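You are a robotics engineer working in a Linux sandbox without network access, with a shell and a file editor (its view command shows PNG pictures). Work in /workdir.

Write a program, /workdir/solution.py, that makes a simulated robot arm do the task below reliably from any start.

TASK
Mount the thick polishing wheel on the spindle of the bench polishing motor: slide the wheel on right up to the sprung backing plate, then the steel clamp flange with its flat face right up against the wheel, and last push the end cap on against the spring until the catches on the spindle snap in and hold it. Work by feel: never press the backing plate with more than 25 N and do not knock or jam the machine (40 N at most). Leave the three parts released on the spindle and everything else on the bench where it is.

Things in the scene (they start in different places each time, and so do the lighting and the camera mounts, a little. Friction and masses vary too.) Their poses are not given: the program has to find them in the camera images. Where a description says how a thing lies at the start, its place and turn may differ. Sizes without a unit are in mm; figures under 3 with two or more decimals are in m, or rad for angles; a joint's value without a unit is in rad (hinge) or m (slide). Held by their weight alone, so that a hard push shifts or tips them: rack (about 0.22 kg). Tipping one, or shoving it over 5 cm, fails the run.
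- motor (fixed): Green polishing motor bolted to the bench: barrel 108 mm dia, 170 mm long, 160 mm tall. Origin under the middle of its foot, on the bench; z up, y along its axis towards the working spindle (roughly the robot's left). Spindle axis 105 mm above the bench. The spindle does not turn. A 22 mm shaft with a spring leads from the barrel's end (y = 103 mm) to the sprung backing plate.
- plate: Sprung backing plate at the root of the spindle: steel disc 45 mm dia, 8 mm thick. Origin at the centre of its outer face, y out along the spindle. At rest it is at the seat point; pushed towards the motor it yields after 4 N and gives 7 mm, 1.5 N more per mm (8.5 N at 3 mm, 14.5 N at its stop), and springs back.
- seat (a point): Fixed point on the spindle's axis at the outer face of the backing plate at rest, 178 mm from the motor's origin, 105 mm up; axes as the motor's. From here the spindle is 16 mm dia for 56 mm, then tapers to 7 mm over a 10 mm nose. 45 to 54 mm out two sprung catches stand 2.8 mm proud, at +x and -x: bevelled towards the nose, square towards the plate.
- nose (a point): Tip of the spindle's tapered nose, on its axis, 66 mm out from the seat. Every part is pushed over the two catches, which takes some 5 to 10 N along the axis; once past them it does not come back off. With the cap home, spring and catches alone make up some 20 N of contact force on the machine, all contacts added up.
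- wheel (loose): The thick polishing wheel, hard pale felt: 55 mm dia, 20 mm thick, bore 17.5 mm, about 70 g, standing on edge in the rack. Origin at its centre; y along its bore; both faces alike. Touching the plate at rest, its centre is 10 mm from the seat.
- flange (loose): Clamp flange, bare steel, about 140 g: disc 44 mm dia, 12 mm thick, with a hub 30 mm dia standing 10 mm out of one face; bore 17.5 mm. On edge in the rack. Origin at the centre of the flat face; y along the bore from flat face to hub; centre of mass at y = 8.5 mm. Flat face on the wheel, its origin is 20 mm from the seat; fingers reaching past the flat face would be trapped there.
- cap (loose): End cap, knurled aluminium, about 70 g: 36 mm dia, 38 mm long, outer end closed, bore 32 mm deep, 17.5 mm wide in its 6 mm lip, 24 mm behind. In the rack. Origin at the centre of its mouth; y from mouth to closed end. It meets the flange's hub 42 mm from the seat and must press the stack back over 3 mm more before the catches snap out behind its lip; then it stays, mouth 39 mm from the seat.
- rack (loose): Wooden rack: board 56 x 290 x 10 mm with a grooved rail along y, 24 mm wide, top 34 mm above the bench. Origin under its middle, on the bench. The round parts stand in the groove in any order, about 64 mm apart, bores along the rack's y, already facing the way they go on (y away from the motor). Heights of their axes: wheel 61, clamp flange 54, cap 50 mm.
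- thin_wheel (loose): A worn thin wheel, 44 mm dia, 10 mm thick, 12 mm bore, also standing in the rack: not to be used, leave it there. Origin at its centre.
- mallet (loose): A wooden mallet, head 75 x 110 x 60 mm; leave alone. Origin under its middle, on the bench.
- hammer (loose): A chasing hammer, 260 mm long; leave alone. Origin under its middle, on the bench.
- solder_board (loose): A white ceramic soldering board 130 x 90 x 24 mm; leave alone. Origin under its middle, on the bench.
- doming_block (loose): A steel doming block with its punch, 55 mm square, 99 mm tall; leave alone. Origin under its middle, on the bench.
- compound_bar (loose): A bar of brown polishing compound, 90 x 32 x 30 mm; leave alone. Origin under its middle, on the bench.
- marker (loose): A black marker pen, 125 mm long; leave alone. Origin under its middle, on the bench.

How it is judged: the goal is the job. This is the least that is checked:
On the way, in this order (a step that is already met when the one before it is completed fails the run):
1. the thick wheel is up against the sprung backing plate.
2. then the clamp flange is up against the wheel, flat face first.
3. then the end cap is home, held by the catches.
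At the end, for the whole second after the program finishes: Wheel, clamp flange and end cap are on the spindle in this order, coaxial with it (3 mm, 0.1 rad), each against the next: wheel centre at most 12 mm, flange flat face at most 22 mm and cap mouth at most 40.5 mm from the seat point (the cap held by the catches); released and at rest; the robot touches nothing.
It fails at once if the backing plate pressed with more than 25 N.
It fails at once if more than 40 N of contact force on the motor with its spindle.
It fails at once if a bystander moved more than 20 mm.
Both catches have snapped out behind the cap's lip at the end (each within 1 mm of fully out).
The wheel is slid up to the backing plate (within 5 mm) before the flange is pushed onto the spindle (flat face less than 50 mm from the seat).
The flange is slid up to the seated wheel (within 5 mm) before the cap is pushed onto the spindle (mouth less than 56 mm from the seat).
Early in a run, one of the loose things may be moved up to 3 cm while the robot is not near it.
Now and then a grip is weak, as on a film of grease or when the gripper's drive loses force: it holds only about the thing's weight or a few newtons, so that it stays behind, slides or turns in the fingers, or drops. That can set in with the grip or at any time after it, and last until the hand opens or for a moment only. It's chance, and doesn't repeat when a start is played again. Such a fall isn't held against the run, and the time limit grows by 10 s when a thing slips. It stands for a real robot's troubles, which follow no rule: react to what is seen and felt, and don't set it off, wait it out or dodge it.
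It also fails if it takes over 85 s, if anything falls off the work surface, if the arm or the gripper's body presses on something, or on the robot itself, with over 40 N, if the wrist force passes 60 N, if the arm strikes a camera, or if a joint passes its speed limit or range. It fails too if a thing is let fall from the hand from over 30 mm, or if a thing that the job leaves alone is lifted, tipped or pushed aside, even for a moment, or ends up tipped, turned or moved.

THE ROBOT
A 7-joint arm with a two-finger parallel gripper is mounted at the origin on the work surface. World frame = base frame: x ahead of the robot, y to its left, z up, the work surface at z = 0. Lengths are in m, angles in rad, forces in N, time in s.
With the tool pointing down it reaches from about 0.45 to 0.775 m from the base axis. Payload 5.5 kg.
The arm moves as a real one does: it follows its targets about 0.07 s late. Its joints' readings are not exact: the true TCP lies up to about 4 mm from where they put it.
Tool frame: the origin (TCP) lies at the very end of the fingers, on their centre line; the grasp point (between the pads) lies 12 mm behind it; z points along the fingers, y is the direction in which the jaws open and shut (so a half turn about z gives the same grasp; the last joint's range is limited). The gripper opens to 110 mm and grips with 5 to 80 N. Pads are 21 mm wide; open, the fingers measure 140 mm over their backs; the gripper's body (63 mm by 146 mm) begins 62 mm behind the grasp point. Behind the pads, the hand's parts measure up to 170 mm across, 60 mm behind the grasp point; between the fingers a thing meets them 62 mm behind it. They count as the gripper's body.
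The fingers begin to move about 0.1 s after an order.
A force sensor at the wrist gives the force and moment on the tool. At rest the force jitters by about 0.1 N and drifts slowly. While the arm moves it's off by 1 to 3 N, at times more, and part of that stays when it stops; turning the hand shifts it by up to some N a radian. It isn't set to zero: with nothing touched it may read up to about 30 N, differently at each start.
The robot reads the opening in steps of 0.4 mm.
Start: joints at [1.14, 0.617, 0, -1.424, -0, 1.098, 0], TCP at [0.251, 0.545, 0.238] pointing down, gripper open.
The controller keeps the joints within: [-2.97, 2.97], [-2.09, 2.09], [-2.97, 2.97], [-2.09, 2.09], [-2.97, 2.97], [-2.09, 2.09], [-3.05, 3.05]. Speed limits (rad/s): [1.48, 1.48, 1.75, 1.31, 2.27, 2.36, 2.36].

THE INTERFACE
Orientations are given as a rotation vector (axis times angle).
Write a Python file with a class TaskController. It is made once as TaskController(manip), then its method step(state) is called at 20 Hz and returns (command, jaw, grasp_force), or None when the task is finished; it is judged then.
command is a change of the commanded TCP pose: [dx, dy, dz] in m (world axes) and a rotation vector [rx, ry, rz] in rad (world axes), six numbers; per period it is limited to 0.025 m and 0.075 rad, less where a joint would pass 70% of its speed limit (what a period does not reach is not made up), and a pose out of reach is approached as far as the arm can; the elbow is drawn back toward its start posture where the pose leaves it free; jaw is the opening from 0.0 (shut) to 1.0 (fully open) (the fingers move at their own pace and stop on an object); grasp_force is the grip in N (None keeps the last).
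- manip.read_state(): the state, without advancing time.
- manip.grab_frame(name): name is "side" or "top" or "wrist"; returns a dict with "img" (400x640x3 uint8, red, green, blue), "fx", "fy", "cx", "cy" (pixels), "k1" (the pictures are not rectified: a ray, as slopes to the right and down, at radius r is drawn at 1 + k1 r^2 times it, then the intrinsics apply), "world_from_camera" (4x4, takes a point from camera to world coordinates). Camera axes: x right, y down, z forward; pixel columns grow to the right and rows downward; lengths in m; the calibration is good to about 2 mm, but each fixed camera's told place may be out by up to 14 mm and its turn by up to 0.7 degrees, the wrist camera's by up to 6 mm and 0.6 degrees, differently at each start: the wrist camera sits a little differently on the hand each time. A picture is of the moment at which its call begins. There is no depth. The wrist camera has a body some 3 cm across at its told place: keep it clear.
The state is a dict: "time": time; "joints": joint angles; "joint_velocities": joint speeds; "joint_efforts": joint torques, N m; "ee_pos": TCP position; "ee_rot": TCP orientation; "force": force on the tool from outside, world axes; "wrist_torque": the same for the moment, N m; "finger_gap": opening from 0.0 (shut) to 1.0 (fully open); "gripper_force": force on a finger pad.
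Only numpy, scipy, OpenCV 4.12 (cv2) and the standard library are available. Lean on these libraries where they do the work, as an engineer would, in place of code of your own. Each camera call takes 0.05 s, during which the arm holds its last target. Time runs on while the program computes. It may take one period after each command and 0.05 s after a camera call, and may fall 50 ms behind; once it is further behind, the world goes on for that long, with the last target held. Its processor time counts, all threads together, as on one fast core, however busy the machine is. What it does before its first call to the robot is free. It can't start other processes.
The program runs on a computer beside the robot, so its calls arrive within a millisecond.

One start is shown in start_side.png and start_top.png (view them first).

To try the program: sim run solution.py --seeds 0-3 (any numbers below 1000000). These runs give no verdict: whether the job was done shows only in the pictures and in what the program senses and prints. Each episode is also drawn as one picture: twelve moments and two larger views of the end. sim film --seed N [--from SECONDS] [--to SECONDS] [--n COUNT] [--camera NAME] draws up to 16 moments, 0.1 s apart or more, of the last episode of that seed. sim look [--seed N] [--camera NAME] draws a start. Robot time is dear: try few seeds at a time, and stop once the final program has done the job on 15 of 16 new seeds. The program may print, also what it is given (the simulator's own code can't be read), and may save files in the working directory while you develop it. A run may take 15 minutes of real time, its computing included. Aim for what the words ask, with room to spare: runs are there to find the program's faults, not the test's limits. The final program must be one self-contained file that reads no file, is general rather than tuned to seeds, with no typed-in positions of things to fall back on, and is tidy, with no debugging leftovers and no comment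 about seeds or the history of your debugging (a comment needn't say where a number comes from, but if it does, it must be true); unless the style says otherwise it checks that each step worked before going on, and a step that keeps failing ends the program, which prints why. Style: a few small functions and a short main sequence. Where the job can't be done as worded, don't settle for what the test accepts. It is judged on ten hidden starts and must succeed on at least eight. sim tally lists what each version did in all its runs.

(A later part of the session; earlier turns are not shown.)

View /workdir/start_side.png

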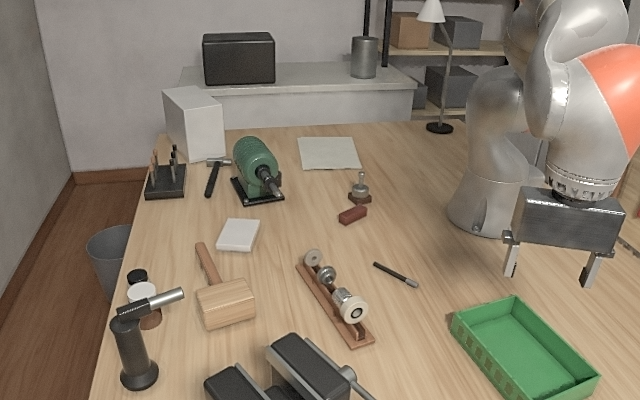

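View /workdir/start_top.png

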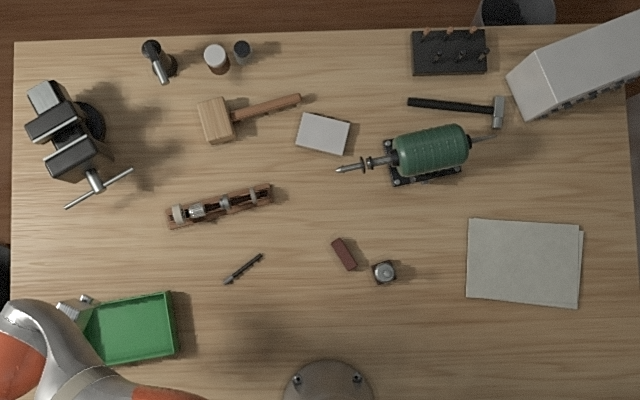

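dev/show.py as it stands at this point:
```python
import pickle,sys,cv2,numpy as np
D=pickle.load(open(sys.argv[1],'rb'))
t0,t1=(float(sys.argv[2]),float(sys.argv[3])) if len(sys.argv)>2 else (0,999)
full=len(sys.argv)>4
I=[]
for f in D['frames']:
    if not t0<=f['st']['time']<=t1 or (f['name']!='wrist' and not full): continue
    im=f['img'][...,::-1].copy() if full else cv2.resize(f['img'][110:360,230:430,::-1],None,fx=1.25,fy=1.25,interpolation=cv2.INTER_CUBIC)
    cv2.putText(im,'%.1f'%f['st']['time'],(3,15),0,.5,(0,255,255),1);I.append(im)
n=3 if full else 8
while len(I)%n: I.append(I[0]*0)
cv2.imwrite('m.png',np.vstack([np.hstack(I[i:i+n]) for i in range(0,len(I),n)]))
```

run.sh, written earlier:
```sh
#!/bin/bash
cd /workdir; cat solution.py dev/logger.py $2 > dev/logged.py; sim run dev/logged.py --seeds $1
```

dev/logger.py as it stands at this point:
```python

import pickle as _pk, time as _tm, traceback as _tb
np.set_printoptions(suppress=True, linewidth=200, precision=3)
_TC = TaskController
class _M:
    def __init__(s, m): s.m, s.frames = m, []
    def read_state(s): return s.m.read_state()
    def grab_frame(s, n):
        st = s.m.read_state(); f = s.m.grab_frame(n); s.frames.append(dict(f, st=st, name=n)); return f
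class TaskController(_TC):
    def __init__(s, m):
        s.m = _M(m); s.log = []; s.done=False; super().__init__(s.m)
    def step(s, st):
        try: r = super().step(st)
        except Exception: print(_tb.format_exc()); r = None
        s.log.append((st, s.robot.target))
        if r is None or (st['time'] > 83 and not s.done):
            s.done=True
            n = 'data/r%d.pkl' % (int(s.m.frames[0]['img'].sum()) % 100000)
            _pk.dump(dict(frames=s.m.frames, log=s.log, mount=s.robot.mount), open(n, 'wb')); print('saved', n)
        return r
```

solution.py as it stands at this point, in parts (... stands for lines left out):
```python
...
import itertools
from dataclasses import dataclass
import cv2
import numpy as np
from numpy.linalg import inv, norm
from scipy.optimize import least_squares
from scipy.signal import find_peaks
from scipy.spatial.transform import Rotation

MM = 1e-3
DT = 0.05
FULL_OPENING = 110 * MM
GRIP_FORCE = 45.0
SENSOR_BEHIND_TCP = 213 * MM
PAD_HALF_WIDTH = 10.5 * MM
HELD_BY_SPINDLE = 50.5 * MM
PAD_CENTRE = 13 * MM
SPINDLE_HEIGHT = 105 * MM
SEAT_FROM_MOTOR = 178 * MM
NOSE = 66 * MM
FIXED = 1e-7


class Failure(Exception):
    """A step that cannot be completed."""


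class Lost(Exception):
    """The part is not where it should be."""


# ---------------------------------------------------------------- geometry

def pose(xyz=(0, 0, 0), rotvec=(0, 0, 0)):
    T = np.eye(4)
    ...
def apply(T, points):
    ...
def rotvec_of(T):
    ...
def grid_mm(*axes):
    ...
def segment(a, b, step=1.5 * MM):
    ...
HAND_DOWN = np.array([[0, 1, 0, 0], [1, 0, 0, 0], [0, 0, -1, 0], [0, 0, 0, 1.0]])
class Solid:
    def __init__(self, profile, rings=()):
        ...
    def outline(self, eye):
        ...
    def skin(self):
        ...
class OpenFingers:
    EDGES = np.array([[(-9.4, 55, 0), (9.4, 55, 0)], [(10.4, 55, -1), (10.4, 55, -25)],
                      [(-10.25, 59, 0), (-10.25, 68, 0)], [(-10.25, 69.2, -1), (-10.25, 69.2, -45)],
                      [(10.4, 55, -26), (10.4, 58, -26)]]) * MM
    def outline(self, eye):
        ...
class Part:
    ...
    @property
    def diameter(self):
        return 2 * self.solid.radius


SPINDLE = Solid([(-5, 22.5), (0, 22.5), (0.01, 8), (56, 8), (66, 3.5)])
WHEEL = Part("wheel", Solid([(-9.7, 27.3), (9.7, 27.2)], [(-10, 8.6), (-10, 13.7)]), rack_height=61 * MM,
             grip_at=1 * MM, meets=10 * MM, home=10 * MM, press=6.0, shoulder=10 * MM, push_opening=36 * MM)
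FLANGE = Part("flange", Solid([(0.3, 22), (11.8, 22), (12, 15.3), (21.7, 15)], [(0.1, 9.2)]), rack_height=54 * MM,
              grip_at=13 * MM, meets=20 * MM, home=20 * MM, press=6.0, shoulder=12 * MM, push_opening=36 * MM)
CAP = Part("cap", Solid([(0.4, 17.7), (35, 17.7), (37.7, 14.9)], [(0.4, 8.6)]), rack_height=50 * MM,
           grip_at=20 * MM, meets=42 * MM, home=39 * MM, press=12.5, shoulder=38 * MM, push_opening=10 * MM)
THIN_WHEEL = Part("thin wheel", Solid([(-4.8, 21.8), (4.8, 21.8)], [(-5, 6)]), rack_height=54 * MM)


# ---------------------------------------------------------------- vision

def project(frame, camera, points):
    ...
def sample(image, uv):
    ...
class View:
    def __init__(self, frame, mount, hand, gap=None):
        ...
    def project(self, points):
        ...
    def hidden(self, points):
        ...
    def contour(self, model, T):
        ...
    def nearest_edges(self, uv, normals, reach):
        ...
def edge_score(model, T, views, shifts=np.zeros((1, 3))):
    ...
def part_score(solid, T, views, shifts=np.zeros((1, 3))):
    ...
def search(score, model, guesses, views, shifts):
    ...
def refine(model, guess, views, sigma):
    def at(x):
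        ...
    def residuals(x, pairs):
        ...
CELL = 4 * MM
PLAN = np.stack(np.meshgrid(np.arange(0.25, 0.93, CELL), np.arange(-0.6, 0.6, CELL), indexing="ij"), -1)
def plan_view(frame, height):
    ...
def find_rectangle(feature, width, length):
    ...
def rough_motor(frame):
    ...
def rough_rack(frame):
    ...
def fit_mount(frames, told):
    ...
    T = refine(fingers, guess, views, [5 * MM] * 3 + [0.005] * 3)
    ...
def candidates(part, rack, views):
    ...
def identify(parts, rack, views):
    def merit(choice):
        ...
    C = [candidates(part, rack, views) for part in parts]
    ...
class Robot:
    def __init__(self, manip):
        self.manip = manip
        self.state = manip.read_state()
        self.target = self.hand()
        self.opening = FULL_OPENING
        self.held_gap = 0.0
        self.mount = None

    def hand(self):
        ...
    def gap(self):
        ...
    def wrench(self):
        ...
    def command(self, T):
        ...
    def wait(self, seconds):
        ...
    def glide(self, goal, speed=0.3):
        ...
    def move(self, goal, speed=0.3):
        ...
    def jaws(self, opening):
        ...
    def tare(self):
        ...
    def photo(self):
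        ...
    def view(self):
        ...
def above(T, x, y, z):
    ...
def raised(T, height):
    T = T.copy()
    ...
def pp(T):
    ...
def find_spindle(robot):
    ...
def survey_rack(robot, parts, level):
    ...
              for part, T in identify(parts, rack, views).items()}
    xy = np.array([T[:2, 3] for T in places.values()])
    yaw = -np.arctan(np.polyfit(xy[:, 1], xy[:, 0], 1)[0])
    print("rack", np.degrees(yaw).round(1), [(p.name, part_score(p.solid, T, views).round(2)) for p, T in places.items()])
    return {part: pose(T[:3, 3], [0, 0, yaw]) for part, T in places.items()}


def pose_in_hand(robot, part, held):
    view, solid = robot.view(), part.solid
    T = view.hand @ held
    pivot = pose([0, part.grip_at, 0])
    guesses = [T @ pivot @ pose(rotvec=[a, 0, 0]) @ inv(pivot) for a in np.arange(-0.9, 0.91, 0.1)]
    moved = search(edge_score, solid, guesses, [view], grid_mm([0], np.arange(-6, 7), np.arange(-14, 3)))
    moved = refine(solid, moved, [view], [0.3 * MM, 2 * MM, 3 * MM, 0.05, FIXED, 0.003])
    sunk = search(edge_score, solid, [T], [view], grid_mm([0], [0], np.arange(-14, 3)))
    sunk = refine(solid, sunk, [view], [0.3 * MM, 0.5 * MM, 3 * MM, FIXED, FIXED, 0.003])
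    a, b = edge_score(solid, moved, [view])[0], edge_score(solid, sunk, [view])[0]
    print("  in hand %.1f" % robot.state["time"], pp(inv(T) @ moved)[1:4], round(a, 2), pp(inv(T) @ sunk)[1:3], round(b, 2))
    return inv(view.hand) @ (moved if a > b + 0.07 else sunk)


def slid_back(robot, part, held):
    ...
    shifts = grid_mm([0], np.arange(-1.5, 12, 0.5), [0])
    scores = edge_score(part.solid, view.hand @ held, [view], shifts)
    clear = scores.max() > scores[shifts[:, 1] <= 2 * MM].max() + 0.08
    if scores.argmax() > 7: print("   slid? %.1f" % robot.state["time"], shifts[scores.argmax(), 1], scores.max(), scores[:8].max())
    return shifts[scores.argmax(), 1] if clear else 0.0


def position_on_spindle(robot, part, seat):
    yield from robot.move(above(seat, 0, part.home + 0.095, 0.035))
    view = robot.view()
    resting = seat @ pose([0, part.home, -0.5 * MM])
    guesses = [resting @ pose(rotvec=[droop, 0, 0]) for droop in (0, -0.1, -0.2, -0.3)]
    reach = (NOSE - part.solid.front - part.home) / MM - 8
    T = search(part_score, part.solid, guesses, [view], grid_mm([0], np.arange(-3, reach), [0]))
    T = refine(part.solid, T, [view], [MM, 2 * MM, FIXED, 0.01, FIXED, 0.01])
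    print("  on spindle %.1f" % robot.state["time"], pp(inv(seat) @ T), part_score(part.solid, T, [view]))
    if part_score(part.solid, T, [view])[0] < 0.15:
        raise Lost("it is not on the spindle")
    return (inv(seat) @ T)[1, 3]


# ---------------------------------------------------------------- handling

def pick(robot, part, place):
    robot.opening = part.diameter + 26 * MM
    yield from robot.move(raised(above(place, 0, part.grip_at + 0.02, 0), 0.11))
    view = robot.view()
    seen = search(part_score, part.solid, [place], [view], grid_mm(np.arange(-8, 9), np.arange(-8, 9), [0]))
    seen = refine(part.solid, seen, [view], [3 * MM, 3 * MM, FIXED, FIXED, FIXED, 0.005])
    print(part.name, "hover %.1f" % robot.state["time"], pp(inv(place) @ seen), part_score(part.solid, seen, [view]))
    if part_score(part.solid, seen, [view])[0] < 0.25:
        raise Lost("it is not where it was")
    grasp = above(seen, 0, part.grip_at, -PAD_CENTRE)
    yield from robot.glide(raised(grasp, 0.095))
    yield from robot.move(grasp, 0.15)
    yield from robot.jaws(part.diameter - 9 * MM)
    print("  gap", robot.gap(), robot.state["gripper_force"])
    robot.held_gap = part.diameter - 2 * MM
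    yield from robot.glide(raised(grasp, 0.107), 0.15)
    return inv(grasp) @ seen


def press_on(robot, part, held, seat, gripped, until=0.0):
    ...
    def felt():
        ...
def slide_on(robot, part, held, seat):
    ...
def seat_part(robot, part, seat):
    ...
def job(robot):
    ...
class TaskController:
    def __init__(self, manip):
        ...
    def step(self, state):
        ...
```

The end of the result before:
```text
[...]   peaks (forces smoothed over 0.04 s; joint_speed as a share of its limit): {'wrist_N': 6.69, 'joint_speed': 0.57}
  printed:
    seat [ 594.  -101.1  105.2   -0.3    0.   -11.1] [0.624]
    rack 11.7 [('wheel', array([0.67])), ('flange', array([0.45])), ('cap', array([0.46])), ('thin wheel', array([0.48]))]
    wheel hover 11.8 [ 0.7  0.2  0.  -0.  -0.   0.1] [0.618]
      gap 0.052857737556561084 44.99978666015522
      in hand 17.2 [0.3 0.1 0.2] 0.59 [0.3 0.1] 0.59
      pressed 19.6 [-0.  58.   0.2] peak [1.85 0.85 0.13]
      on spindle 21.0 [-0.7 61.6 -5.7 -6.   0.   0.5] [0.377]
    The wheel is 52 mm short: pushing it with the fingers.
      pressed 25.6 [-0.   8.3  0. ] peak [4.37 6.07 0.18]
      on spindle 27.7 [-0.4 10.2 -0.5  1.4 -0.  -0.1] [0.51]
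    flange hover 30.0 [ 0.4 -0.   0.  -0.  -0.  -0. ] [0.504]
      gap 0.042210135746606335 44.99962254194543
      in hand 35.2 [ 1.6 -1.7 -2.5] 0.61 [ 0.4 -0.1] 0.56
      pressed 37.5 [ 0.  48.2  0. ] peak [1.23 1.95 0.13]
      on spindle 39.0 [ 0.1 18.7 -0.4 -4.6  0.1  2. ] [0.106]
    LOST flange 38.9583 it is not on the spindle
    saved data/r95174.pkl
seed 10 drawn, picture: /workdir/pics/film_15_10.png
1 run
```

```bash
cd /workdir; python3 dev/show.py data/r95174.pkl 20.5 60 full; python3 - <<'E'
import pickle,cv2,numpy as np
D=pickle.load(open('/workdir/data/r95174.pkl','rb'))
I=[f['img'][...,::-1] for f in D['frames'] if 20.8<f['st']['time']<21.2 or f['st']['time']>38.5 or 27.4<f['st']['time']<28]
while len(I)%3:I.append(I[0]*0)
cv2.imwrite('/workdir/m.png',np.vstack([np.hstack(I[i:i+3]) for i in range(0,len(I),3)]))
E
sim film --seed 10 --from 37.3 --to 38.9 --n 16 --camera wrist
```

View /workdir/m.png

```text
picture: /workdir/pics/part_0_10.png
```

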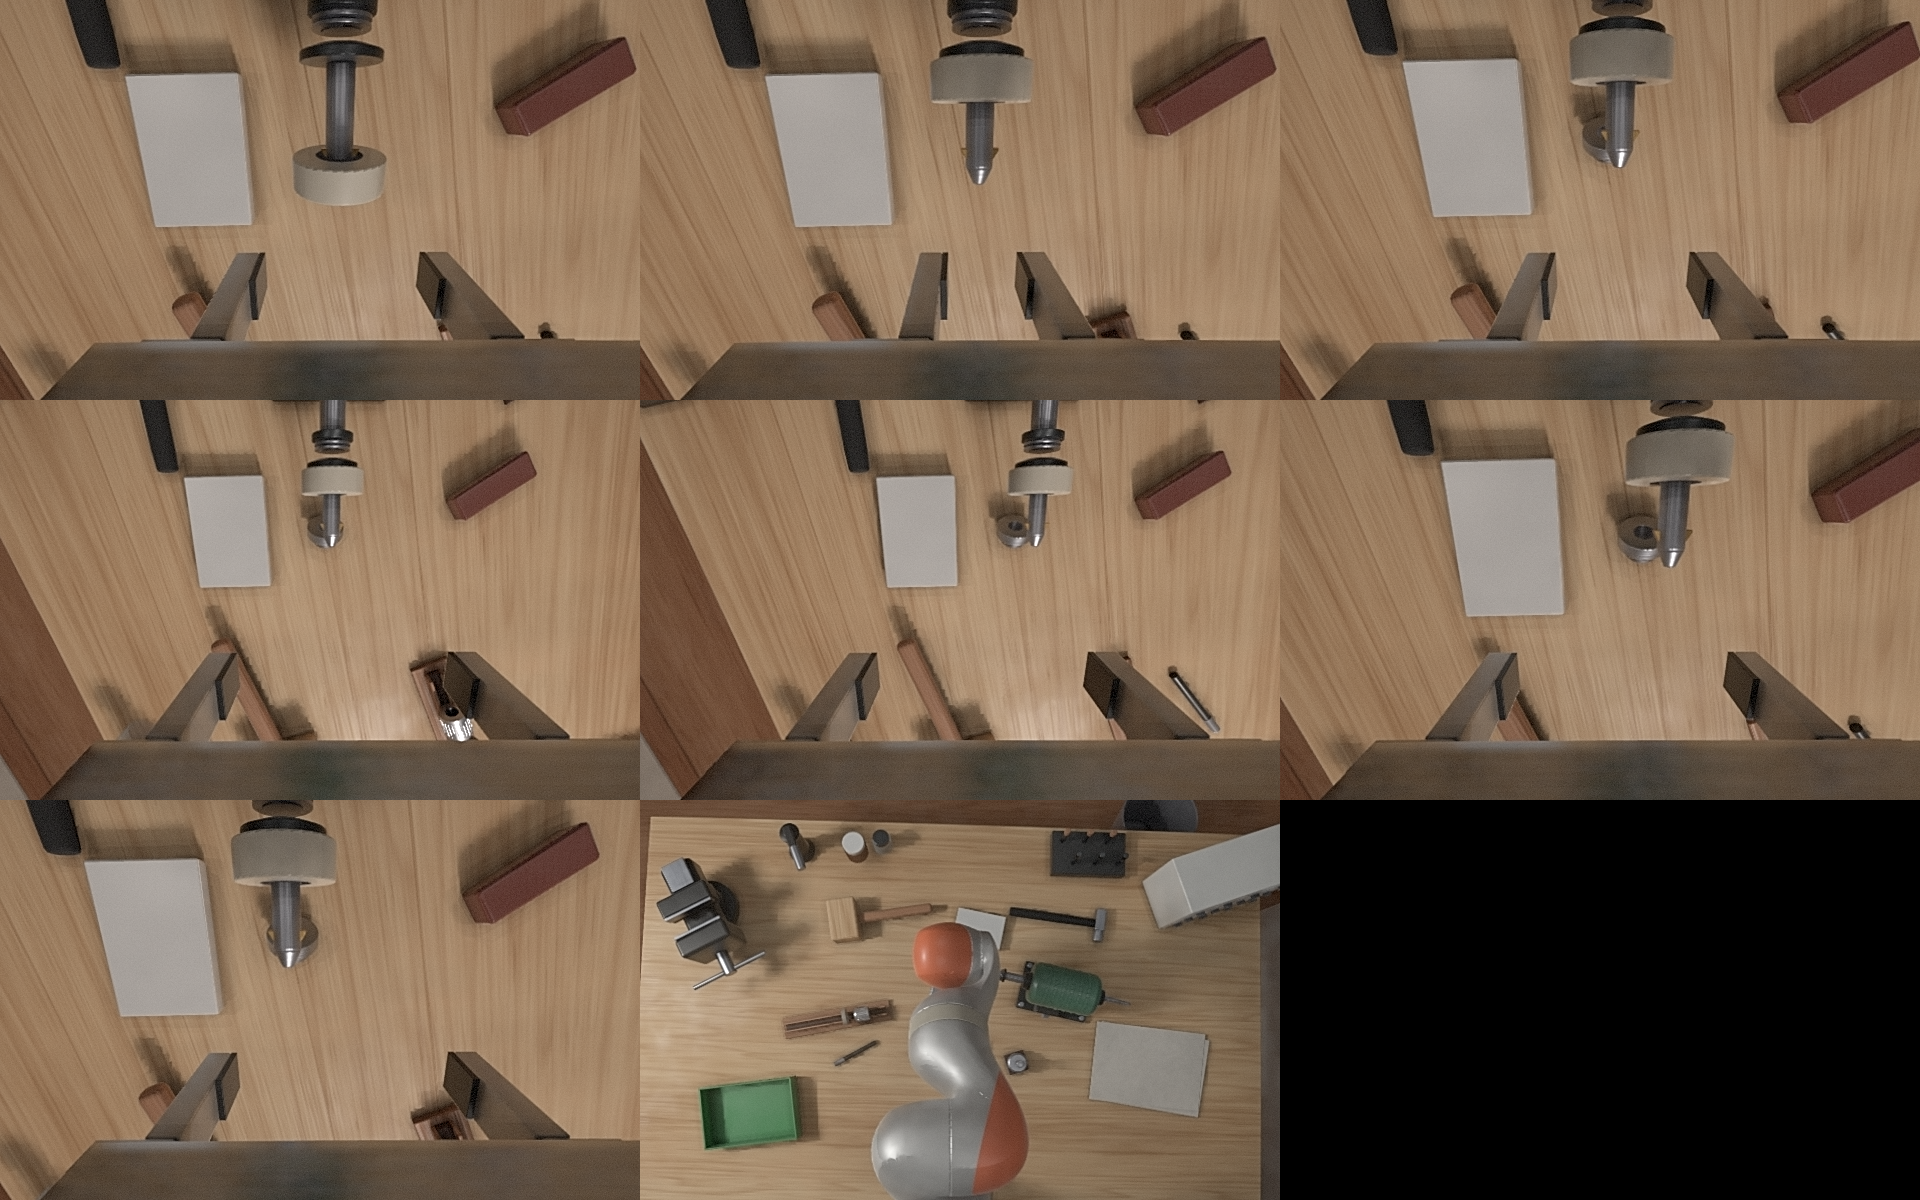

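```bash
cd /workdir; python3 - <<'E'
s=open('solution.py').read()
s=s.replace("HELD_BY_SPINDLE = 50.5 * MM","OVER_CATCHES = 44 * MM")
s=s.replace("grip_at=1 * MM","grip_at=2.5 * MM").replace("grip_at=20 * MM","grip_at=21 * MM")
s=s.replace("        self.held_gap = 0.0\n","        self.held, self.held_gap = None, 0.0\n")
a=s.index('def pose_in_hand');b=s.index('def position_on_spindle')
s=s[:a]+'''def firm_grasp(part):
    return inv(above(np.eye(4), 0, part.grip_at, -PAD_CENTRE))


def check_grip(robot, part, allowed):
    view, solid = robot.view(), part.solid
    T, pivot = view.hand @ robot.held, pose([0, part.grip_at, 0])
    sunk = search(edge_score, solid, [T], [view], grid_mm([0], [0], np.arange(-14, 3)))
    sunk = refine(solid, sunk, [view], [0.3 * MM, 0.5 * MM, 3 * MM, FIXED, FIXED, 0.003])
    guesses = [T @ pivot @ pose(rotvec=[a, 0, 0]) @ inv(pivot) for a in np.arange(-0.9, 0.91, 0.1)]
    turned = search(edge_score, solid, guesses, [view], grid_mm([0], np.arange(-6, 7), np.arange(-14, 3)))
    turned = refine(solid, turned, [view], [0.3 * MM, 2 * MM, 3 * MM, 0.05, FIXED, 0.003])
    a, b = edge_score(solid, turned, [view])[0], edge_score(solid, sunk, [view])[0]
    print("  in hand %.1f" % robot.state["time"], pp(inv(T) @ turned)[1:4], round(a, 2), pp(inv(T) @ sunk)[1:3], round(b, 2))
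    now = turned if a > b + 0.08 else sunk
    robot.held = inv(view.hand) @ now
    change = inv(T @ pivot) @ now @ pivot
    if norm(change[:3, 3]) > allowed or norm(rotvec_of(change)) > 0.08:
        raise Slipped("it has shifted in the fingers")


def slid_back(robot, part):
    view = robot.view()
    shifts = grid_mm([0], np.arange(-1.5, 12, 0.5), [0])
    scores = edge_score(part.solid, view.hand @ robot.held, [view], shifts)
    clear = scores.max() > scores[shifts[:, 1] < 1.8 * MM].max() + 0.08
    if scores.argmax() > 6: print("   slid? %.1f" % robot.state["time"], shifts[scores.argmax(), 1], scores.max(), scores[:7].max())
    return shifts[scores.argmax(), 1] if clear else 0.0


'''+s[b:]
s=s.replace('''class Lost(''','''class Slipped(Exception):
    """The part is still in the hand, but needs a fresh grip."""


class Lost(''')
a=s.index('    robot.held_gap = part.diameter - 2');b=s.index('class TaskController')
s=s[:a]+'''    robot.held, robot.held_gap = firm_grasp(part), part.diameter - 2 * MM
    yield from robot.glide(raised(grasp, 0.107), 0.15)
    yield from robot.wait(0.1)
    check_grip(robot, part, 4.5 * MM)


def put_back(robot, part, place):
    goal = place @ inv(robot.held)
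    yield from robot.glide(raised(robot.target, max(robot.target[2, 3], 0.112)), 0.15)
    yield from robot.glide(raised(goal, robot.target[2, 3]), 0.2)
    yield from robot.move(pose([0, 0, 12 * MM]) @ goal, 0.15)
    try:
        check_grip(robot, part, 0)
    except Slipped:
        goal = place @ inv(robot.held)
    yield from robot.move(pose([0, 0, 5 * MM]) @ goal, 0.1)
    zero = yield from robot.tare()
    while robot.target[2, 3] > goal[2, 3] - 3 * MM and (robot.wrench() - zero)[0, 2] < 2.5:
        yield robot.command(pose([0, 0, -0.4 * MM]) @ robot.target)
    print("  put back", (robot.target[2, 3] - goal[2, 3]) * 1e3)
    yield from robot.jaws(part.diameter + 26 * MM)
    yield from robot.glide(raised(robot.target, 0.11))


def press_on(robot, part, seat, gripped):
    zero = yield from robot.tare()
    at = (inv(seat) @ robot.target @ robot.held)[:3, 3]
    checked = at[1]

    def felt():
        force, moment = robot.wrench() - zero
        lever = robot.hand()[:3, :3] @ (robot.held[:3, 3] + [0, 0, SENSOR_BEHIND_TCP])
        return force @ seat[:3, :3], (moment - np.cross(lever, force)) @ seat[:3, 0]

    peak = np.zeros(3)
    while at[1] > part.home - 6 * MM:
        force, twist = felt()
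        peak = np.maximum(peak, [np.hypot(force[0], force[2]), force[1], abs(twist)])
        closing, entering = at[1] < part.meets + 3.5 * MM, at[1] + part.solid.front > OVER_CATCHES
        if force[1] > (part.press if closing else 16) or (gripped and abs(twist) > 0.45):
            break
        if gripped and checked - at[1] > (2 if entering else 4) * MM:
            slip, checked = slid_back(robot, part), at[1]
            if slip:
                print("SLIP", slip)
                robot.held, at = robot.held @ pose([0, slip, 0]), at + [0, slip, 0]
                break
        sideways = (force - np.clip(force, -0.8, 0.8)) * [1, 0, 1] * gripped
        speed = 6 if closing else 18 if entering else 28
        speed *= np.clip(1 - max(norm(sideways) / 5, (force[1] - 8) / 8), 0.15, 1)
        at = at + 0.05 * MM * sideways - [0, speed * MM * DT, 0]
        yield robot.command(seat @ pose(at) @ inv(robot.held))
    print("  pressed %.1f" % robot.state["time"], (at * 1e3).round(1), "peak", peak.round(2))
    reached = at[1]
    yield from robot.wait(0.15)
    while felt()[0][1] > 4 and at[1] < reached + 5 * MM:
        at = at + [0, 0.2 * MM, 0]
        yield robot.command(seat @ pose(at) @ inv(robot.held))
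    return reached + part.solid.front


def slide_on(robot, part, seat):
    def before_nose(distance, height=0.0):
        return seat @ pose([0, NOSE - part.solid.front + distance, height]) @ inv(robot.held)

    yield from robot.glide(before_nose(30 * MM, 13 * MM), 0.25)
    yield from robot.move(before_nose(12 * MM))
    check_grip(robot, part, 7 * MM)
    yield from robot.move(before_nose(2 * MM))
    if (yield from press_on(robot, part, seat, gripped=True)) > OVER_CATCHES:
        yield from robot.glide(robot.target @ pose([30 * MM, 0, 0]), 0.05)
        raise Slipped("it did not go over the catches")
    yield from robot.jaws(part.diameter + 26 * MM)


def seat_part(robot, part, seat):
    for _ in range(3):
        y = yield from position_on_spindle(robot, part, seat)
        if y < part.home + 1.4 * MM:
            return
        print(f"The {part.name} is {(y - part.home) / MM:.0f} mm short: pushing it with the fingers.")
        robot.held = inv(above(np.eye(4), 0, part.shoulder + PAD_HALF_WIDTH, -PAD_CENTRE))
        robot.opening = part.push_opening
        behind = seat @ pose([0, max(y, NOSE - part.shoulder) + 10 * MM, 0]) @ inv(robot.held)
        yield from robot.glide(raised(behind, robot.target[2, 3]))
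        yield from robot.glide(behind)
        yield from robot.move(seat @ pose([0, y + 7 * MM, 0]) @ inv(robot.held), 0.08)
        yield from press_on(robot, part, seat, gripped=False)
        yield from robot.glide(robot.target @ pose([5 * MM, 0, 0]))
        yield from robot.glide(raised(robot.target, 0.14))
    raise Failure(f"the {part.name} does not go home")


def job(robot):
    seat = yield from find_spindle(robot)
    places = yield from survey_rack(robot, [WHEEL, FLANGE, CAP, THIN_WHEEL], seat[2, 3] - SPINDLE_HEIGHT)
    for part in (WHEEL, FLANGE, CAP):
      for attempt in range(3):
        try:
            try:
                yield from pick(robot, part, places)
                yield from slide_on(robot, part, seat)
                yield from seat_part(robot, part, seat)
                break
            except Slipped as why:
                print("SLIPPED", why)
                yield from put_back(robot, part, places[part])
        except Lost as why:
            print("LOST", part.name, robot.state["time"], why)
            T = robot.target
            yield from robot.jaws(FULL_OPENING)
            for z, x in ((0.25, 0), (0.25, 0.06), (0.14, 0.03), (0.14, -0.03)):
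                yield from robot.move(raised(T, z) @ pose([0, x, 0]))
                robot.view()
            robot.manip.grab_frame("top")
            return
    print("Done.")


'''+s[b:]
s=s.replace("def pick(robot, part, place):\n","def pick(robot, part, places):\n    place = places[part]\n").replace("    grasp = above(seen, 0, part.grip_at, -PAD_CENTRE)\n","    places[part] = seen\n    grasp = seen @ inv(firm_grasp(part))\n").replace('''    print("  gap", robot.gap(), robot.state["gripper_force"])\n''','')
open('solution.py','w').write(s)
s=open('dev/logger.py').read()
s=s.replace("            s.done=True\n","""            s.done=True
            print('weak', [(round(a['time'],2), round(a['gripper_force'])) for a,o in zip([x[0] for x in s.log], s.gripping) if o and a['gripper_force']<30][:12])
""").replace("s.log.append((st, s.robot.target))","s.log.append((st, s.robot.target)); s.gripping.append(s.robot.held_gap>0)").replace("s.done=False;","s.done=False; s.gripping=[];")
open('dev/logger.py','w').write(s)
E
./run.sh 10-21 > o.txt; grep -v "drawn\|printed" o.txt | sed 's/(forces smoothed.*limit)//; s/array//g' | cut -c1-150
```

```text
seed 10: ran (68.48 s, 1.13 s of it while the program computed)
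  peaks : {'wrist_N': 12.79, 'joint_speed': 0.57}
    seat [ 594.  -101.1  105.2   -0.3    0.   -11.1] [0.623]
    rack 11.8 [('wheel', ([0.67])), ('flange', ([0.44])), ('cap', ([0.46])), ('thin wheel', ([0.48]))]
    wheel hover 11.6 [ 0.8  0.2  0.  -0.   0.   0. ] [0.612]
      in hand 13.8 [-0.   0.5 -0.2] 0.67 [-0.1  0.6] 0.67
      in hand 17.1 [0.  0.2 0.3] 0.62 [ 0.2 -0.1] 0.62
      pressed 22.7 [0.  7.9 1.1] peak [3.41 6.39 0.19]
      on spindle 24.8 [ 0.   9.7 -0.5 -0.1  0.   0.1] [0.518]
    flange hover 27.2 [ 0.2 -0.  -0.  -0.   0.  -0. ] [0.501]
      in hand 29.6 [ 1.4 -1.5 -2.5] 0.59 [ 0.2 -0.1] 0.56
      in hand 32.5 [ 1.4 -1.6 -2.4] 0.65 [ 0.2 -0.2] 0.6
      pressed 36.6 [ 0.  19.2  0. ] peak [1.43 6.14 0.2 ]
      on spindle 38.6 [-0.3 19.4 -0.4 -4.9  0.   0.3] [0.505]
    cap hover 40.3 [0.3 0.4 0.  0.  0.  0.1] [0.515]
      in hand 42.8 [ 1.5 -1.5 -1.3] 0.61 [-1.   3.4] 0.51
      in hand 45.0 [-0.  -0.1  0.5] 0.62 [-0.  0.] 0.62
       slid? 47.2 0.002 0.411335141690763 0.4040886429228508
       slid? 47.5 0.0045000000000000005 0.4252637314134094 0.26761994643156156
    SLIP 0.0045000000000000005
      pressed 47.5 [ 0.  48.4 -0. ] peak [0.93 3.71 0.17]
    SLIPPED it did not go over the catches
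      in hand 51.9 [ 2.4 -3.9 -1. ] 0.56 [ 1.5 -2.2] 0.56
      put back -3.3999999999999515
    cap hover 55.4 [-1.3 -2.2  0.  -0.   0.  -0. ] [0.477]
      in hand 57.8 [ 1.2 -1.  -1.3] 0.61 [0.4 0.2] 0.56
      in hand 60.0 [ 0.8 -1.5 -0.8] 0.61 [ 0.8 -1.7] 0.61
      pressed 64.5 [ 0.  36.3 -0.8] peak [ 3.98 12.71  0.23]
      on spindle 67.0 [ 0.4 37.5 -0.4 -5.1 -0.  -0.4] [0.443]
    Done.
    weak []
    saved data/r95174.pkl
seed 11: ran (54.34 s, 1.19 s of it while the program computed)
  peaks : {'wrist_N': 12.49, 'joint_speed': 0.58}
    seat [ 594.8 -170.6  105.     0.    -0.   -15.1] [0.619]
    rack -12.8 [('wheel', ([0.57])), ('flange', ([0.46])), ('cap', ([0.48])), ('thin wheel', ([0.55]))]
    wheel hover 12.2 [ 0.9  0.2  0.  -0.  -0.   0.1] [0.572]
      in hand 14.4 [-0.5  1.  -0.3] 0.63 [-0.5  1. ] 0.63
      in hand 17.1 [ 0.2 -0.1  0.6] 0.62 [ 0.4 -0.4] 0.63
      pressed 22.7 [-0.   7.8  1.3] peak [3.46 6.29 0.13]
      on spindle 24.8 [-0.7 10.1 -0.5 -0.9 -0.  -1.8] [0.567]
    flange hover 27.3 [ 0.5  0.4  0.  -0.   0.   0. ] [0.478]
      in hand 29.7 [ 1.  -0.8 -2.2] 0.59 [0.1 0.6] 0.6
      in hand 32.7 [ 1.3 -1.9 -2.5] 0.6 [ 0.  -0.1] 0.62
      pressed 37.1 [ 0.  18.8  0.5] peak [2.1  6.35 0.16]
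      on spindle 39.1 [-0.2 19.7 -0.5 -3.8  0.   0.5] [0.495]
    cap hover 41.0 [ 0.1  0.6  0.   0.  -0.   0.8] [0.492]
      in hand 43.5 [ 0.  -1.  -1.1] 0.53 [ 0.  -1.3] 0.53
      in hand 46.0 [ 0.3 -0.4 -0.9] 0.62 [ 0.3 -0.7] 0.61
      pressed 50.4 [-0.  35.4 -0. ] peak [ 2.52 12.52  0.19]
      on spindle 52.9 [-0.5 38.9 -0.5  0.2 -0.   0.9] [0.47]
    Done.
    weak [(42.68, 19), (42.73, 7), (42.78, 6)]
    saved data/r39369.pkl
seed 12: ran (51.83 s, 1.18 s of it while the program computed)
  peaks : {'wrist_N': 12.62, 'joint_speed': 0.64}
    seat [ 634.7 -108.4  105.4   -0.3    0.   -10.1] [0.63]
    rack -12.9 [('wheel', ([0.28])), ('flange', ([0.49])), ('cap', ([0.59])), ('thin wheel', ([0.56]))]
    wheel hover 11.7 [-0.1  0.7  0.  -0.   0.  -0. ] [0.619]
      in hand 14.0 [-0.1  0.4  0.1] 0.57 [-0.1  0.3] 0.57
      in hand 15.9 [ 0.3 -0.4  0.6] 0.56 [ 0.1 -0.3] 0.56
      pressed 21.4 [0.  8.4 1. ] peak [2.84 6.01 0.22]
      on spindle 23.4 [ 0.1 10.4 -0.5  1.   0.  -0.1] [0.468]
    flange hover 25.4 [ 0.6  0.3  0.  -0.  -0.   0. ] [0.513]
      in hand 27.8 [ 0.5 -0.3 -1.7] 0.59 [0.3 0.3] 0.58
      in hand 30.4 [ 0.5 -0.9 -1.2] 0.61 [ 0.1 -0.3] 0.6
      pressed 34.6 [ 0.  19.1  0.1] peak [1.8  6.23 0.14]
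      on spindle 36.6 [-0.5 17.7 -0.  -9.  -0.  -0.1] [0.419]
    cap hover 38.3 [ 1.4  0.   0.   0.   0.  -0.6] [0.515]
      in hand 40.7 [ 0.6 -0.4 -0.3] 0.51 [-0.6  2.4] 0.47
      in hand 42.9 [ 1.7 -3.5 -0.2] 0.61 [0.1 0.1] 0.58
       slid? 47.3 0.0045000000000000005 0.2814812564583497 0.2788034088001351
      pressed 48.0 [ 0.1 34.6  2.7] peak [ 5.18 12.87  0.14]
      on spindle 50.5 [ 0.1 39.1 -0.5  0.2 -0.  -0.8] [0.427]
    Done.
    weak []
    saved data/r56353.pkl
seed 13: ran (54.26 s, 1.46 s of it while the program computed)
  peaks : {'wrist_N': 12.81, 'joint_speed': 0.7}
    seat [ 645.2 -155.9  105.9   -0.     0.    -7.6] [0.583]
    rack -17.1 [('wheel', ([0.52])), ('flange', ([0.24])), ('cap', ([0.46])), ('thin wheel', ([0.54]))]
    wheel hover 12.3 [ 0.2  0.2  0.  -0.   0.   0.1] [0.531]
      in hand 14.5 [ 0.1  0.  -0.1] 0.6 [0.  0.1] 0.61
      in hand 17.1 [ 0.3 -0.3  0.1] 0.53 [ 0.3 -0.2] 0.52
      pressed 22.6 [0.  8.2 0.7] peak [2.04 6.15 0.2 ]
      on spindle 24.6 [ 0.1 10.3 -0.5  0.7  0.  -0.1] [0.437]
    flange hover 26.5 [ 0.6 -0.1  0.  -0.  -0.  -0.1] [0.457]
      in hand 28.9 [ 1.  -1.2 -1.6] 0.52 [ 0.8 -0.6] 0.51
      in hand 31.4 [ 0.5 -1.  -1.8] 0.56 [-0.1 -0.2] 0.53
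      pressed 35.4 [-0.  19.2 -0.2] peak [1.77 6.22 0.14]
      on spindle 37.4 [  0.1  18.3  -0.1 -11.8   0.2   2. ] [0.407]
    cap hover 40.0 [ 0.1  1.  -0.  -0.  -0.   0.2] [0.425]
      in hand 42.4 [ 1.4 -1.1 -0.7] 0.54 [ 1.4 -1.2] 0.55
      in hand 45.7 [ 0.1 -0.2 -1.2] 0.57 [ 0.1 -0.6] 0.56
      pressed 50.2 [-0.  36.  -1.2] peak [ 4.72 12.6   0.15]
      on spindle 52.7 [-0.4 38.9 -0.5  0.1  0.  -0.3] [0.465]
    Done.
    weak []
    saved data/r44249.pkl
seed 14: ran (53.43 s, 1.23 s of it while the program computed)
  peaks : {'wrist_N': 12.75, 'joint_speed': 0.53}
    seat [ 557.7 -160.7  105.7   -0.5   -0.    11.7] [0.587]
    rack 7.8 [('wheel', ([0.26])), ('flange', ([0.47])), ('cap', ([0.52])), ('thin wheel', ([0.51]))]
    wheel hover 11.9 [ 0.2  0.6  0.  -0.   0.  -0. ] [0.556]
      in hand 14.2 [ 0.2 -0.3 -0.2] 0.56 [ 0.2 -0.1] 0.57
      in hand 16.2 [ 0.1 -0.1  0.3] 0.56 [ 0.2 -0.2] 0.56
      pressed 21.6 [-0.   7.9  0.5] peak [2.09 6.34 0.38]
      on spindle 23.7 [ 0.2  9.9 -0.5 -0.6  0.   1.8] [0.498]
    flange hover 26.3 [ 1.1  0.5 -0.  -0.  -0.  -0.4] [0.417]
      in hand 28.7 [ 1.6 -1.2 -1.8] 0.56 [ 0.8 -0.2] 0.57
      in hand 32.0 [ 1.  -1.1 -2.1] 0.55 [-0.   0.1] 0.53
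      pressed 36.1 [-0.  18.9  0. ] peak [1.28 6.23 0.19]
      on spindle 38.0 [-0.4 20.3 -0.5  0.1 -0.  -0.1] [0.41]
    cap hover 40.0 [-0.   0.5 -0.  -0.  -0.   0. ] [0.457]
      in hand 42.4 [ 1.2 -1.4 -0.8] 0.49 [ 1.5 -1.6] 0.5
      in hand 44.9 [ 0.6 -0.8 -1. ] 0.54 [ 0.6 -1. ] 0.53
       slid? 47.2 0.0025 0.24369789277663917 0.213508198205673
       slid? 47.5 0.003 0.22246037378108718 0.2107845325831915
       slid? 48.3 0.0085 0.2231998470783367 0.16705119140247068
       slid? 49.1 0.0085 0.22143706797101984 0.16638220277851412
      pressed 49.7 [-0.2 33.6  0.1] peak [ 1.68 12.63  0.11]
      on spindle 52.0 [ 1.  38.9 -0.5  0.1  0.   0.2] [0.475]
    Done.
    weak [(41.74, 18), (41.79, 13), (41.84, 13), (41.89, 13), (41.94, 13), (41.99, 13), (42.04, 13), (42.09, 13), (42.14, 13), (42.19, 13), (42.24, 13
    saved data/r66786.pkl
seed 15: ran (51.8 s, 0.8 s of it while the program computed)
  peaks : {'wrist_N': 12.76, 'joint_speed': 0.59}
    seat [603.3 -94.4 106.2  -0.2   0.  -14.5] [0.541]
    rack -5.2 [('wheel', ([0.64])), ('flange', ([0.47])), ('cap', ([0.43])), ('thin wheel', ([0.53]))]
    wheel hover 11.2 [ 0.7  0.3 -0.  -0.   0.  -0. ] [0.537]
      in hand 13.4 [ 0.7 -3.  -0.2] 0.58 [ 0.6 -2.7] 0.58
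      in hand 16.1 [ 0.1 -0.   0.4] 0.54 [ 0.2 -0.3] 0.53
      pressed 21.4 [0.  8.  0.1] peak [1.1  6.46 0.18]
      on spindle 23.6 [-0.1  9.9 -0.5 -0.   0.   0.4] [0.419]
    flange hover 25.9 [ 1.1  1.1 -0.  -0.   0.  -0.5] [0.414]
      in hand 28.3 [ 1.6 -1.5 -2.1] 0.58 [ 1.  -0.6] 0.57
      in hand 31.3 [ 0.7 -1.2 -2.4] 0.56 [-0.1 -0.1] 0.53
       slid? 35.4 0.0115 0.20652717439024487 0.20377628233917766
      pressed 35.5 [ 0.  19.3 -0.5] peak [1.97 6.21 0.11]
      on spindle 37.4 [ -0.2  16.8   0.1 -11.2   0.    0.5] [0.328]
    cap hover 39.0 [ 0.6  0.7 -0.  -0.  -0.   0.1] [0.483]
      in hand 41.5 [0.  1.5 0.2] 0.51 [-0.   1.5] 0.5
      in hand 43.5 [ 2.4 -5.1 -1.3] 0.6 [ 1.7 -3.6] 0.61
      pressed 48.0 [-0.1 36.1 -1.1] peak [ 5.04 12.52  0.12]
      on spindle 50.5 [ 0.  38.7 -0.5  0.1  0.   0.1] [0.37]
    Done.
    weak [(12.8, 11), (12.85, 4)]
    saved data/r91391.pkl
seed 16: ran (50.68 s, 1.18 s of it while the program computed)
  peaks : {'wrist_N': 12.48, 'joint_speed': 0.58}
    seat [ 599.  -105.3  105.5   -0.     0.    -4.8] [0.551]
    rack 12.2 [('wheel', ([0.64])), ('flange', ([0.42])), ('cap', ([0.5])), ('thin wheel', ([0.51]))]
    wheel hover 11.4 [ 0.6  0.3 -0.   0.  -0.  -0.3] [0.55]
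      in hand 13.7 [ 0.2  0.4 -0.1] 0.66 [0.1 0.6] 0.65
      in hand 16.6 [-0.1  0.3  0.5] 0.54 [-0.   0.1] 0.52
      pressed 22.2 [0.  7.6 1. ] peak [2.9  6.41 0.13]
      on spindle 24.3 [-0.   9.9 -0.5 -1.6 -0.   1.5] [0.529]
    flange hover 25.8 [ 0.4  0.4 -0.  -0.   0.  -0. ] [0.429]
      in hand 28.2 [ 1.  -1.  -2.3] 0.54 [0.4 0.3] 0.51
      in hand 30.1 [ 0.6 -1.3 -1.7] 0.52 [ 0.1 -0.7] 0.51
      pressed 34.2 [ 0.  19.3 -0.2] peak [1.74 6.21 0.11]
      on spindle 36.1 [-0.1 17.9 -0.3 -5.7  0.1  1.5] [0.419]
    cap hover 37.9 [ 0.2  0.4 -0.  -0.   0.  -0.1] [0.506]
      in hand 40.3 [ 1.  -0.7 -0.7] 0.52 [ 0.7 -0.2] 0.52
      in hand 42.6 [ 0.8 -1.5 -0.9] 0.51 [ 0.6 -1.2] 0.53
      pressed 47.0 [-0.1 36.5 -0.9] peak [ 4.65 12.65  0.2 ]
      on spindle 49.3 [-0.4 38.9 -0.5  0.3 -0.  -0.2] [0.431]
    Done.
    weak []
    saved data/r1874.pkl
seed 17: ran (53.49 s, 0.94 s of it while the program computed)
  peaks : {'wrist_N': 12.62, 'joint_speed': 0.64}
    seat [ 653.9 -106.5  105.4   -0.2    0.    -4. ] [0.658]
    rack 3.9 [('wheel', ([0.64])), ('flange', ([0.16])), ('cap', ([0.53])), ('thin wheel', ([0.53]))]
    wheel hover 11.7 [ 0.6  0.1  0.  -0.   0.  -0. ] [0.588]
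      in hand 13.9 [0.  0.3 0.2] 0.61 [0.1 0.1] 0.61
      in hand 16.8 [ 0.3 -0.3  0.3] 0.64 [ 0.3 -0.4] 0.64
      pressed 22.1 [-0.   8.2  0.4] peak [2.32 6.25 0.17]
      on spindle 24.2 [-0.3 10.4 -0.5  1.  -0.   0. ] [0.448]
    flange hover 25.9 [ 0.4  0.7 -0.  -0.  -0.   0. ] [0.503]
      in hand 28.4 [ 0.8 -0.7 -2.3] 0.58 [0.  0.5] 0.57
      in hand 30.6 [ 1.3 -2.  -2.3] 0.63 [ 0.5 -1.1] 0.59
      pressed 34.6 [-0.  19.6 -0.1] peak [1.39 6.09 0.17]
      on spindle 36.6 [ -0.2  16.8   0.1 -11.7   0.1   1.2] [0.326]
    cap hover 39.2 [-0.2  0.5  0.   0.  -0.   0.7] [0.53]
      in hand 41.7 [0.2 0.7 0.1] 0.6 [0.1 0.9] 0.6
      in hand 45.0 [0.  0.1 0.2] 0.61 [0. 0.] 0.61
      pressed 49.6 [ 0.1 35.3  0.8] peak [ 2.62 12.53  0.18]
      on spindle 52.1 [-0.7 38.9 -0.5 -0.1  0.  -0.1] [0.458]
    Done.
    weak []
    saved data/r89891.pkl
seed 18: ran (52.56 s, 0.91 s of it while the program computed)
  peaks : {'wrist_N': 12.78, 'joint_speed': 0.66}
    seat [ 611.2 -154.   105.4   -0.     0.   -13.2] [0.599]
    rack 2.7 [('wheel', ([0.65])), ('flange', ([0.47])), ('cap', ([0.42])), ('thin wheel', ([0.55]))]
    wheel hover 11.6 [ 0.7  0.2  0.  -0.   0.  -0. ] [0.589]
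      in hand 13.8 [-0.4  1.1  0.3] 0.66 [-0.3  0.9] 0.66
      in hand 17.0 [ 0.2 -0.1  0.2] 0.61 [ 0.2 -0.1] 0.62
      pressed 22.6 [0.1 7.5 1. ] peak [2.3  6.29 0.14]
      on spindle 24.7 [-0.1 10.5 -0.5  1.3  0.  -0.8] [0.483]
    flange hover 26.9 [ 0.7  0.3 -0.  -0.  -0.   0.1] [0.505]
      in hand 29.3 [ 0.5  0.1 -1.5] 0.59 [0.2 0.5] 0.59
      in hand 32.0 [ 1.2 -1.8 -2.1] 0.57 [ 0.1 -0.3] 0.56
      pressed 36.3 [ 0.1 18.8  0.1] peak [1.63 6.25 0.12]
      on spindle 38.2 [-0.1 19.3 -0.4 -5.3  0.   0.7] [0.526]
    cap hover 39.8 [ 0.1  0.6 -0.  -0.  -0.   0.7] [0.533]
      in hand 42.2 [ 0.8 -0.8 -0.7] 0.54 [ 0.8 -0.9] 0.55
      in hand 44.2 [ 0.4 -0.4 -0.7] 0.63 [ 0.4 -0.7] 0.62
      pressed 48.7 [ 0.  36.1 -1. ] peak [ 5.25 12.69  0.34]
      on spindle 51.2 [-0.2 39.  -0.5  0.9 -0.   0.1] [0.465]
    Done.
    weak []
    saved data/r51509.pkl
seed 19: ran (51.48 s, 0.92 s of it while the program computed)
  peaks : {'wrist_N': 12.74, 'joint_speed': 0.61}
    seat [609.6 -95.4 105.7  -0.4   0.  -14. ] [0.624]
    rack 1.5 [('wheel', ([0.59])), ('flange', ([0.25])), ('cap', ([0.56])), ('thin wheel', ([0.51]))]
    wheel hover 11.5 [ 0.4  0.1  0.  -0.   0.   0. ] [0.603]
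      in hand 13.7 [-0.1  0.4  0.1] 0.65 [-0.1  0.4] 0.65
      in hand 16.5 [0.  0.2 0.4] 0.61 [ 0.1 -0.1] 0.62
      pressed 22.0 [0.  7.8 1. ] peak [3.39 6.32 0.17]
      on spindle 24.1 [-0.  10.3 -0.5  1.2  0.  -0. ] [0.5]
    flange hover 25.8 [ 0.2  0.  -0.  -0.   0.  -0.1] [0.433]
      in hand 28.2 [ 1.3 -1.8 -2. ] 0.58 [ 0.5 -0.6] 0.56
      in hand 30.4 [ 1.1 -1.4 -2.2] 0.63 [ 0.  -0.1] 0.6
      pressed 34.5 [ 0.  19.4 -0. ] peak [1.22 6.21 0.19]
      on spindle 36.4 [  0.   18.3  -0.2 -11.    0.1   1.2] [0.428]
    cap hover 38.4 [-1.1  0.3  0.  -0.   0.   0.4] [0.516]
      in hand 40.9 [-0.3  1.2 -0.5] 0.63 [-0.1  0.8] 0.64
      in hand 43.4 [ 0.6 -1.2 -0.2] 0.59 [ 0.5 -1.2] 0.59
      pressed 47.7 [-0.1 35.7  0. ] peak [ 3.62 12.63  0.17]
      on spindle 50.1 [-0.4 39.6 -0.5  3.3  0.  -0.5] [0.478]
    Done.
    weak []
    saved data/r60326.pkl
seed 20: ran (50.52 s, 1.02 s of it while the program computed)
  peaks : {'wrist_N': 12.83, 'joint_speed': 0.55}
    seat [523.9 -69.1 105.3  -0.3  -0.    0.9] [0.577]
    rack 16.9 [('wheel', ([0.61])), ('flange', ([0.47])), ('cap', ([0.5])), ('thin wheel', ([0.47]))]
    wheel hover 10.8 [ 0.5  0.   0.  -0.   0.   0.1] [0.572]
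      in hand 13.0 [-0.2  0.6 -0. ] 0.63 [-0.2  0.6] 0.63
      in hand 15.2 [ 0.2 -0.1  0.1] 0.59 [ 0.2 -0.2] 0.59
      pressed 20.6 [0.  8.4 0.9] peak [2.79 6.05 0.12]
      on spindle 22.5 [-0.1 10.6 -0.5  1.1 -0.  -0.2] [0.491]
    flange hover 24.0 [ 0.6  0.5  0.  -0.  -0.  -0.8] [0.469]
      in hand 26.4 [ 0.5 -0.2 -1.7] 0.53 [0.3 0.2] 0.54
      in hand 28.2 [ 0.6 -1.  -1.7] 0.6 [ 0.  -0.3] 0.58
      pressed 32.4 [ 0.  19.2 -0. ] peak [1.24 6.37 0.17]
      on spindle 34.4 [-0.3 20.2 -0.5  0.1 -0.   0.1] [0.431]
    cap hover 36.7 [ 0.5  0.  -0.  -0.  -0.   0. ] [0.432]
      in hand 39.2 [ 1.4 -1.3 -1.1] 0.52 [ 1.2 -1.3] 0.51
      in hand 42.2 [-0.   0.5 -1. ] 0.57 [0.  0.2] 0.57
      pressed 46.6 [-0.  36.3 -0.8] peak [ 3.77 12.59  0.15]
      on spindle 49.1 [-0.7 38.6 -0.5 -0.   0.  -0.3] [0.421]
    Done.
    weak []
    saved data/r86997.pkl
seed 21: ran (53.84 s, 0.89 s of it while the program computed)
  peaks : {'wrist_N': 12.61, 'joint_speed': 0.61}
    seat [582.2 -99.7 105.8  -0.4   0.  -13.1] [0.65]
    rack -13.1 [('wheel', ([0.65])), ('flange', ([0.47])), ('cap', ([0.51])), ('thin wheel', ([0.22]))]
    wheel hover 11.4 [ 0.4  0.7  0.  -0.  -0.   0. ] [0.601]
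      in hand 13.6 [-0.   0.5  0.3] 0.57 [0.1 0.2] 0.56
      in hand 16.9 [-0.1  0.4  0.4] 0.55 [ 0.2 -0.2] 0.56
      pressed 22.3 [0.  8.2 0.5] peak [2.17 6.16 0.19]
      on spindle 24.4 [ 0.2 10.  -0.5  0.1 -0.   0.4] [0.421]
    flange hover 26.8 [ 0.2  0.2 -0.  -0.   0.  -0.1] [0.467]
      in hand 29.2 [ 1.4 -1.4 -1.8] 0.6 [ 0.6 -0.3] 0.59
      in hand 32.2 [ 1.2 -1.6 -2.2] 0.63 [ 0.1 -0.2] 0.6
      pressed 36.3 [ 0.  19.2 -0.2] peak [1.54 6.21 0.2 ]
      on spindle 38.3 [ -0.1  17.1   0.1 -11.    0.1   1. ] [0.392]
    cap hover 40.4 [-0.   0.5 -0.  -0.  -0.   0.1] [0.414]
      in hand 42.9 [ 1.3 -1.6 -0.9] 0.55 [ 1.3 -1.7] 0.55
      in hand 45.6 [ 0.2 -0.  -0.8] 0.61 [ 0.1 -0.1] 0.6
      pressed 50.1 [ 0.1 36.2 -1. ] peak [ 4.57 12.5   0.16]
      on spindle 52.5 [-0.4 38.9 -0.5  0.2  0.  -0.1] [0.473]
    Done.
    weak []
    saved data/r50428.pkl
12 run
```

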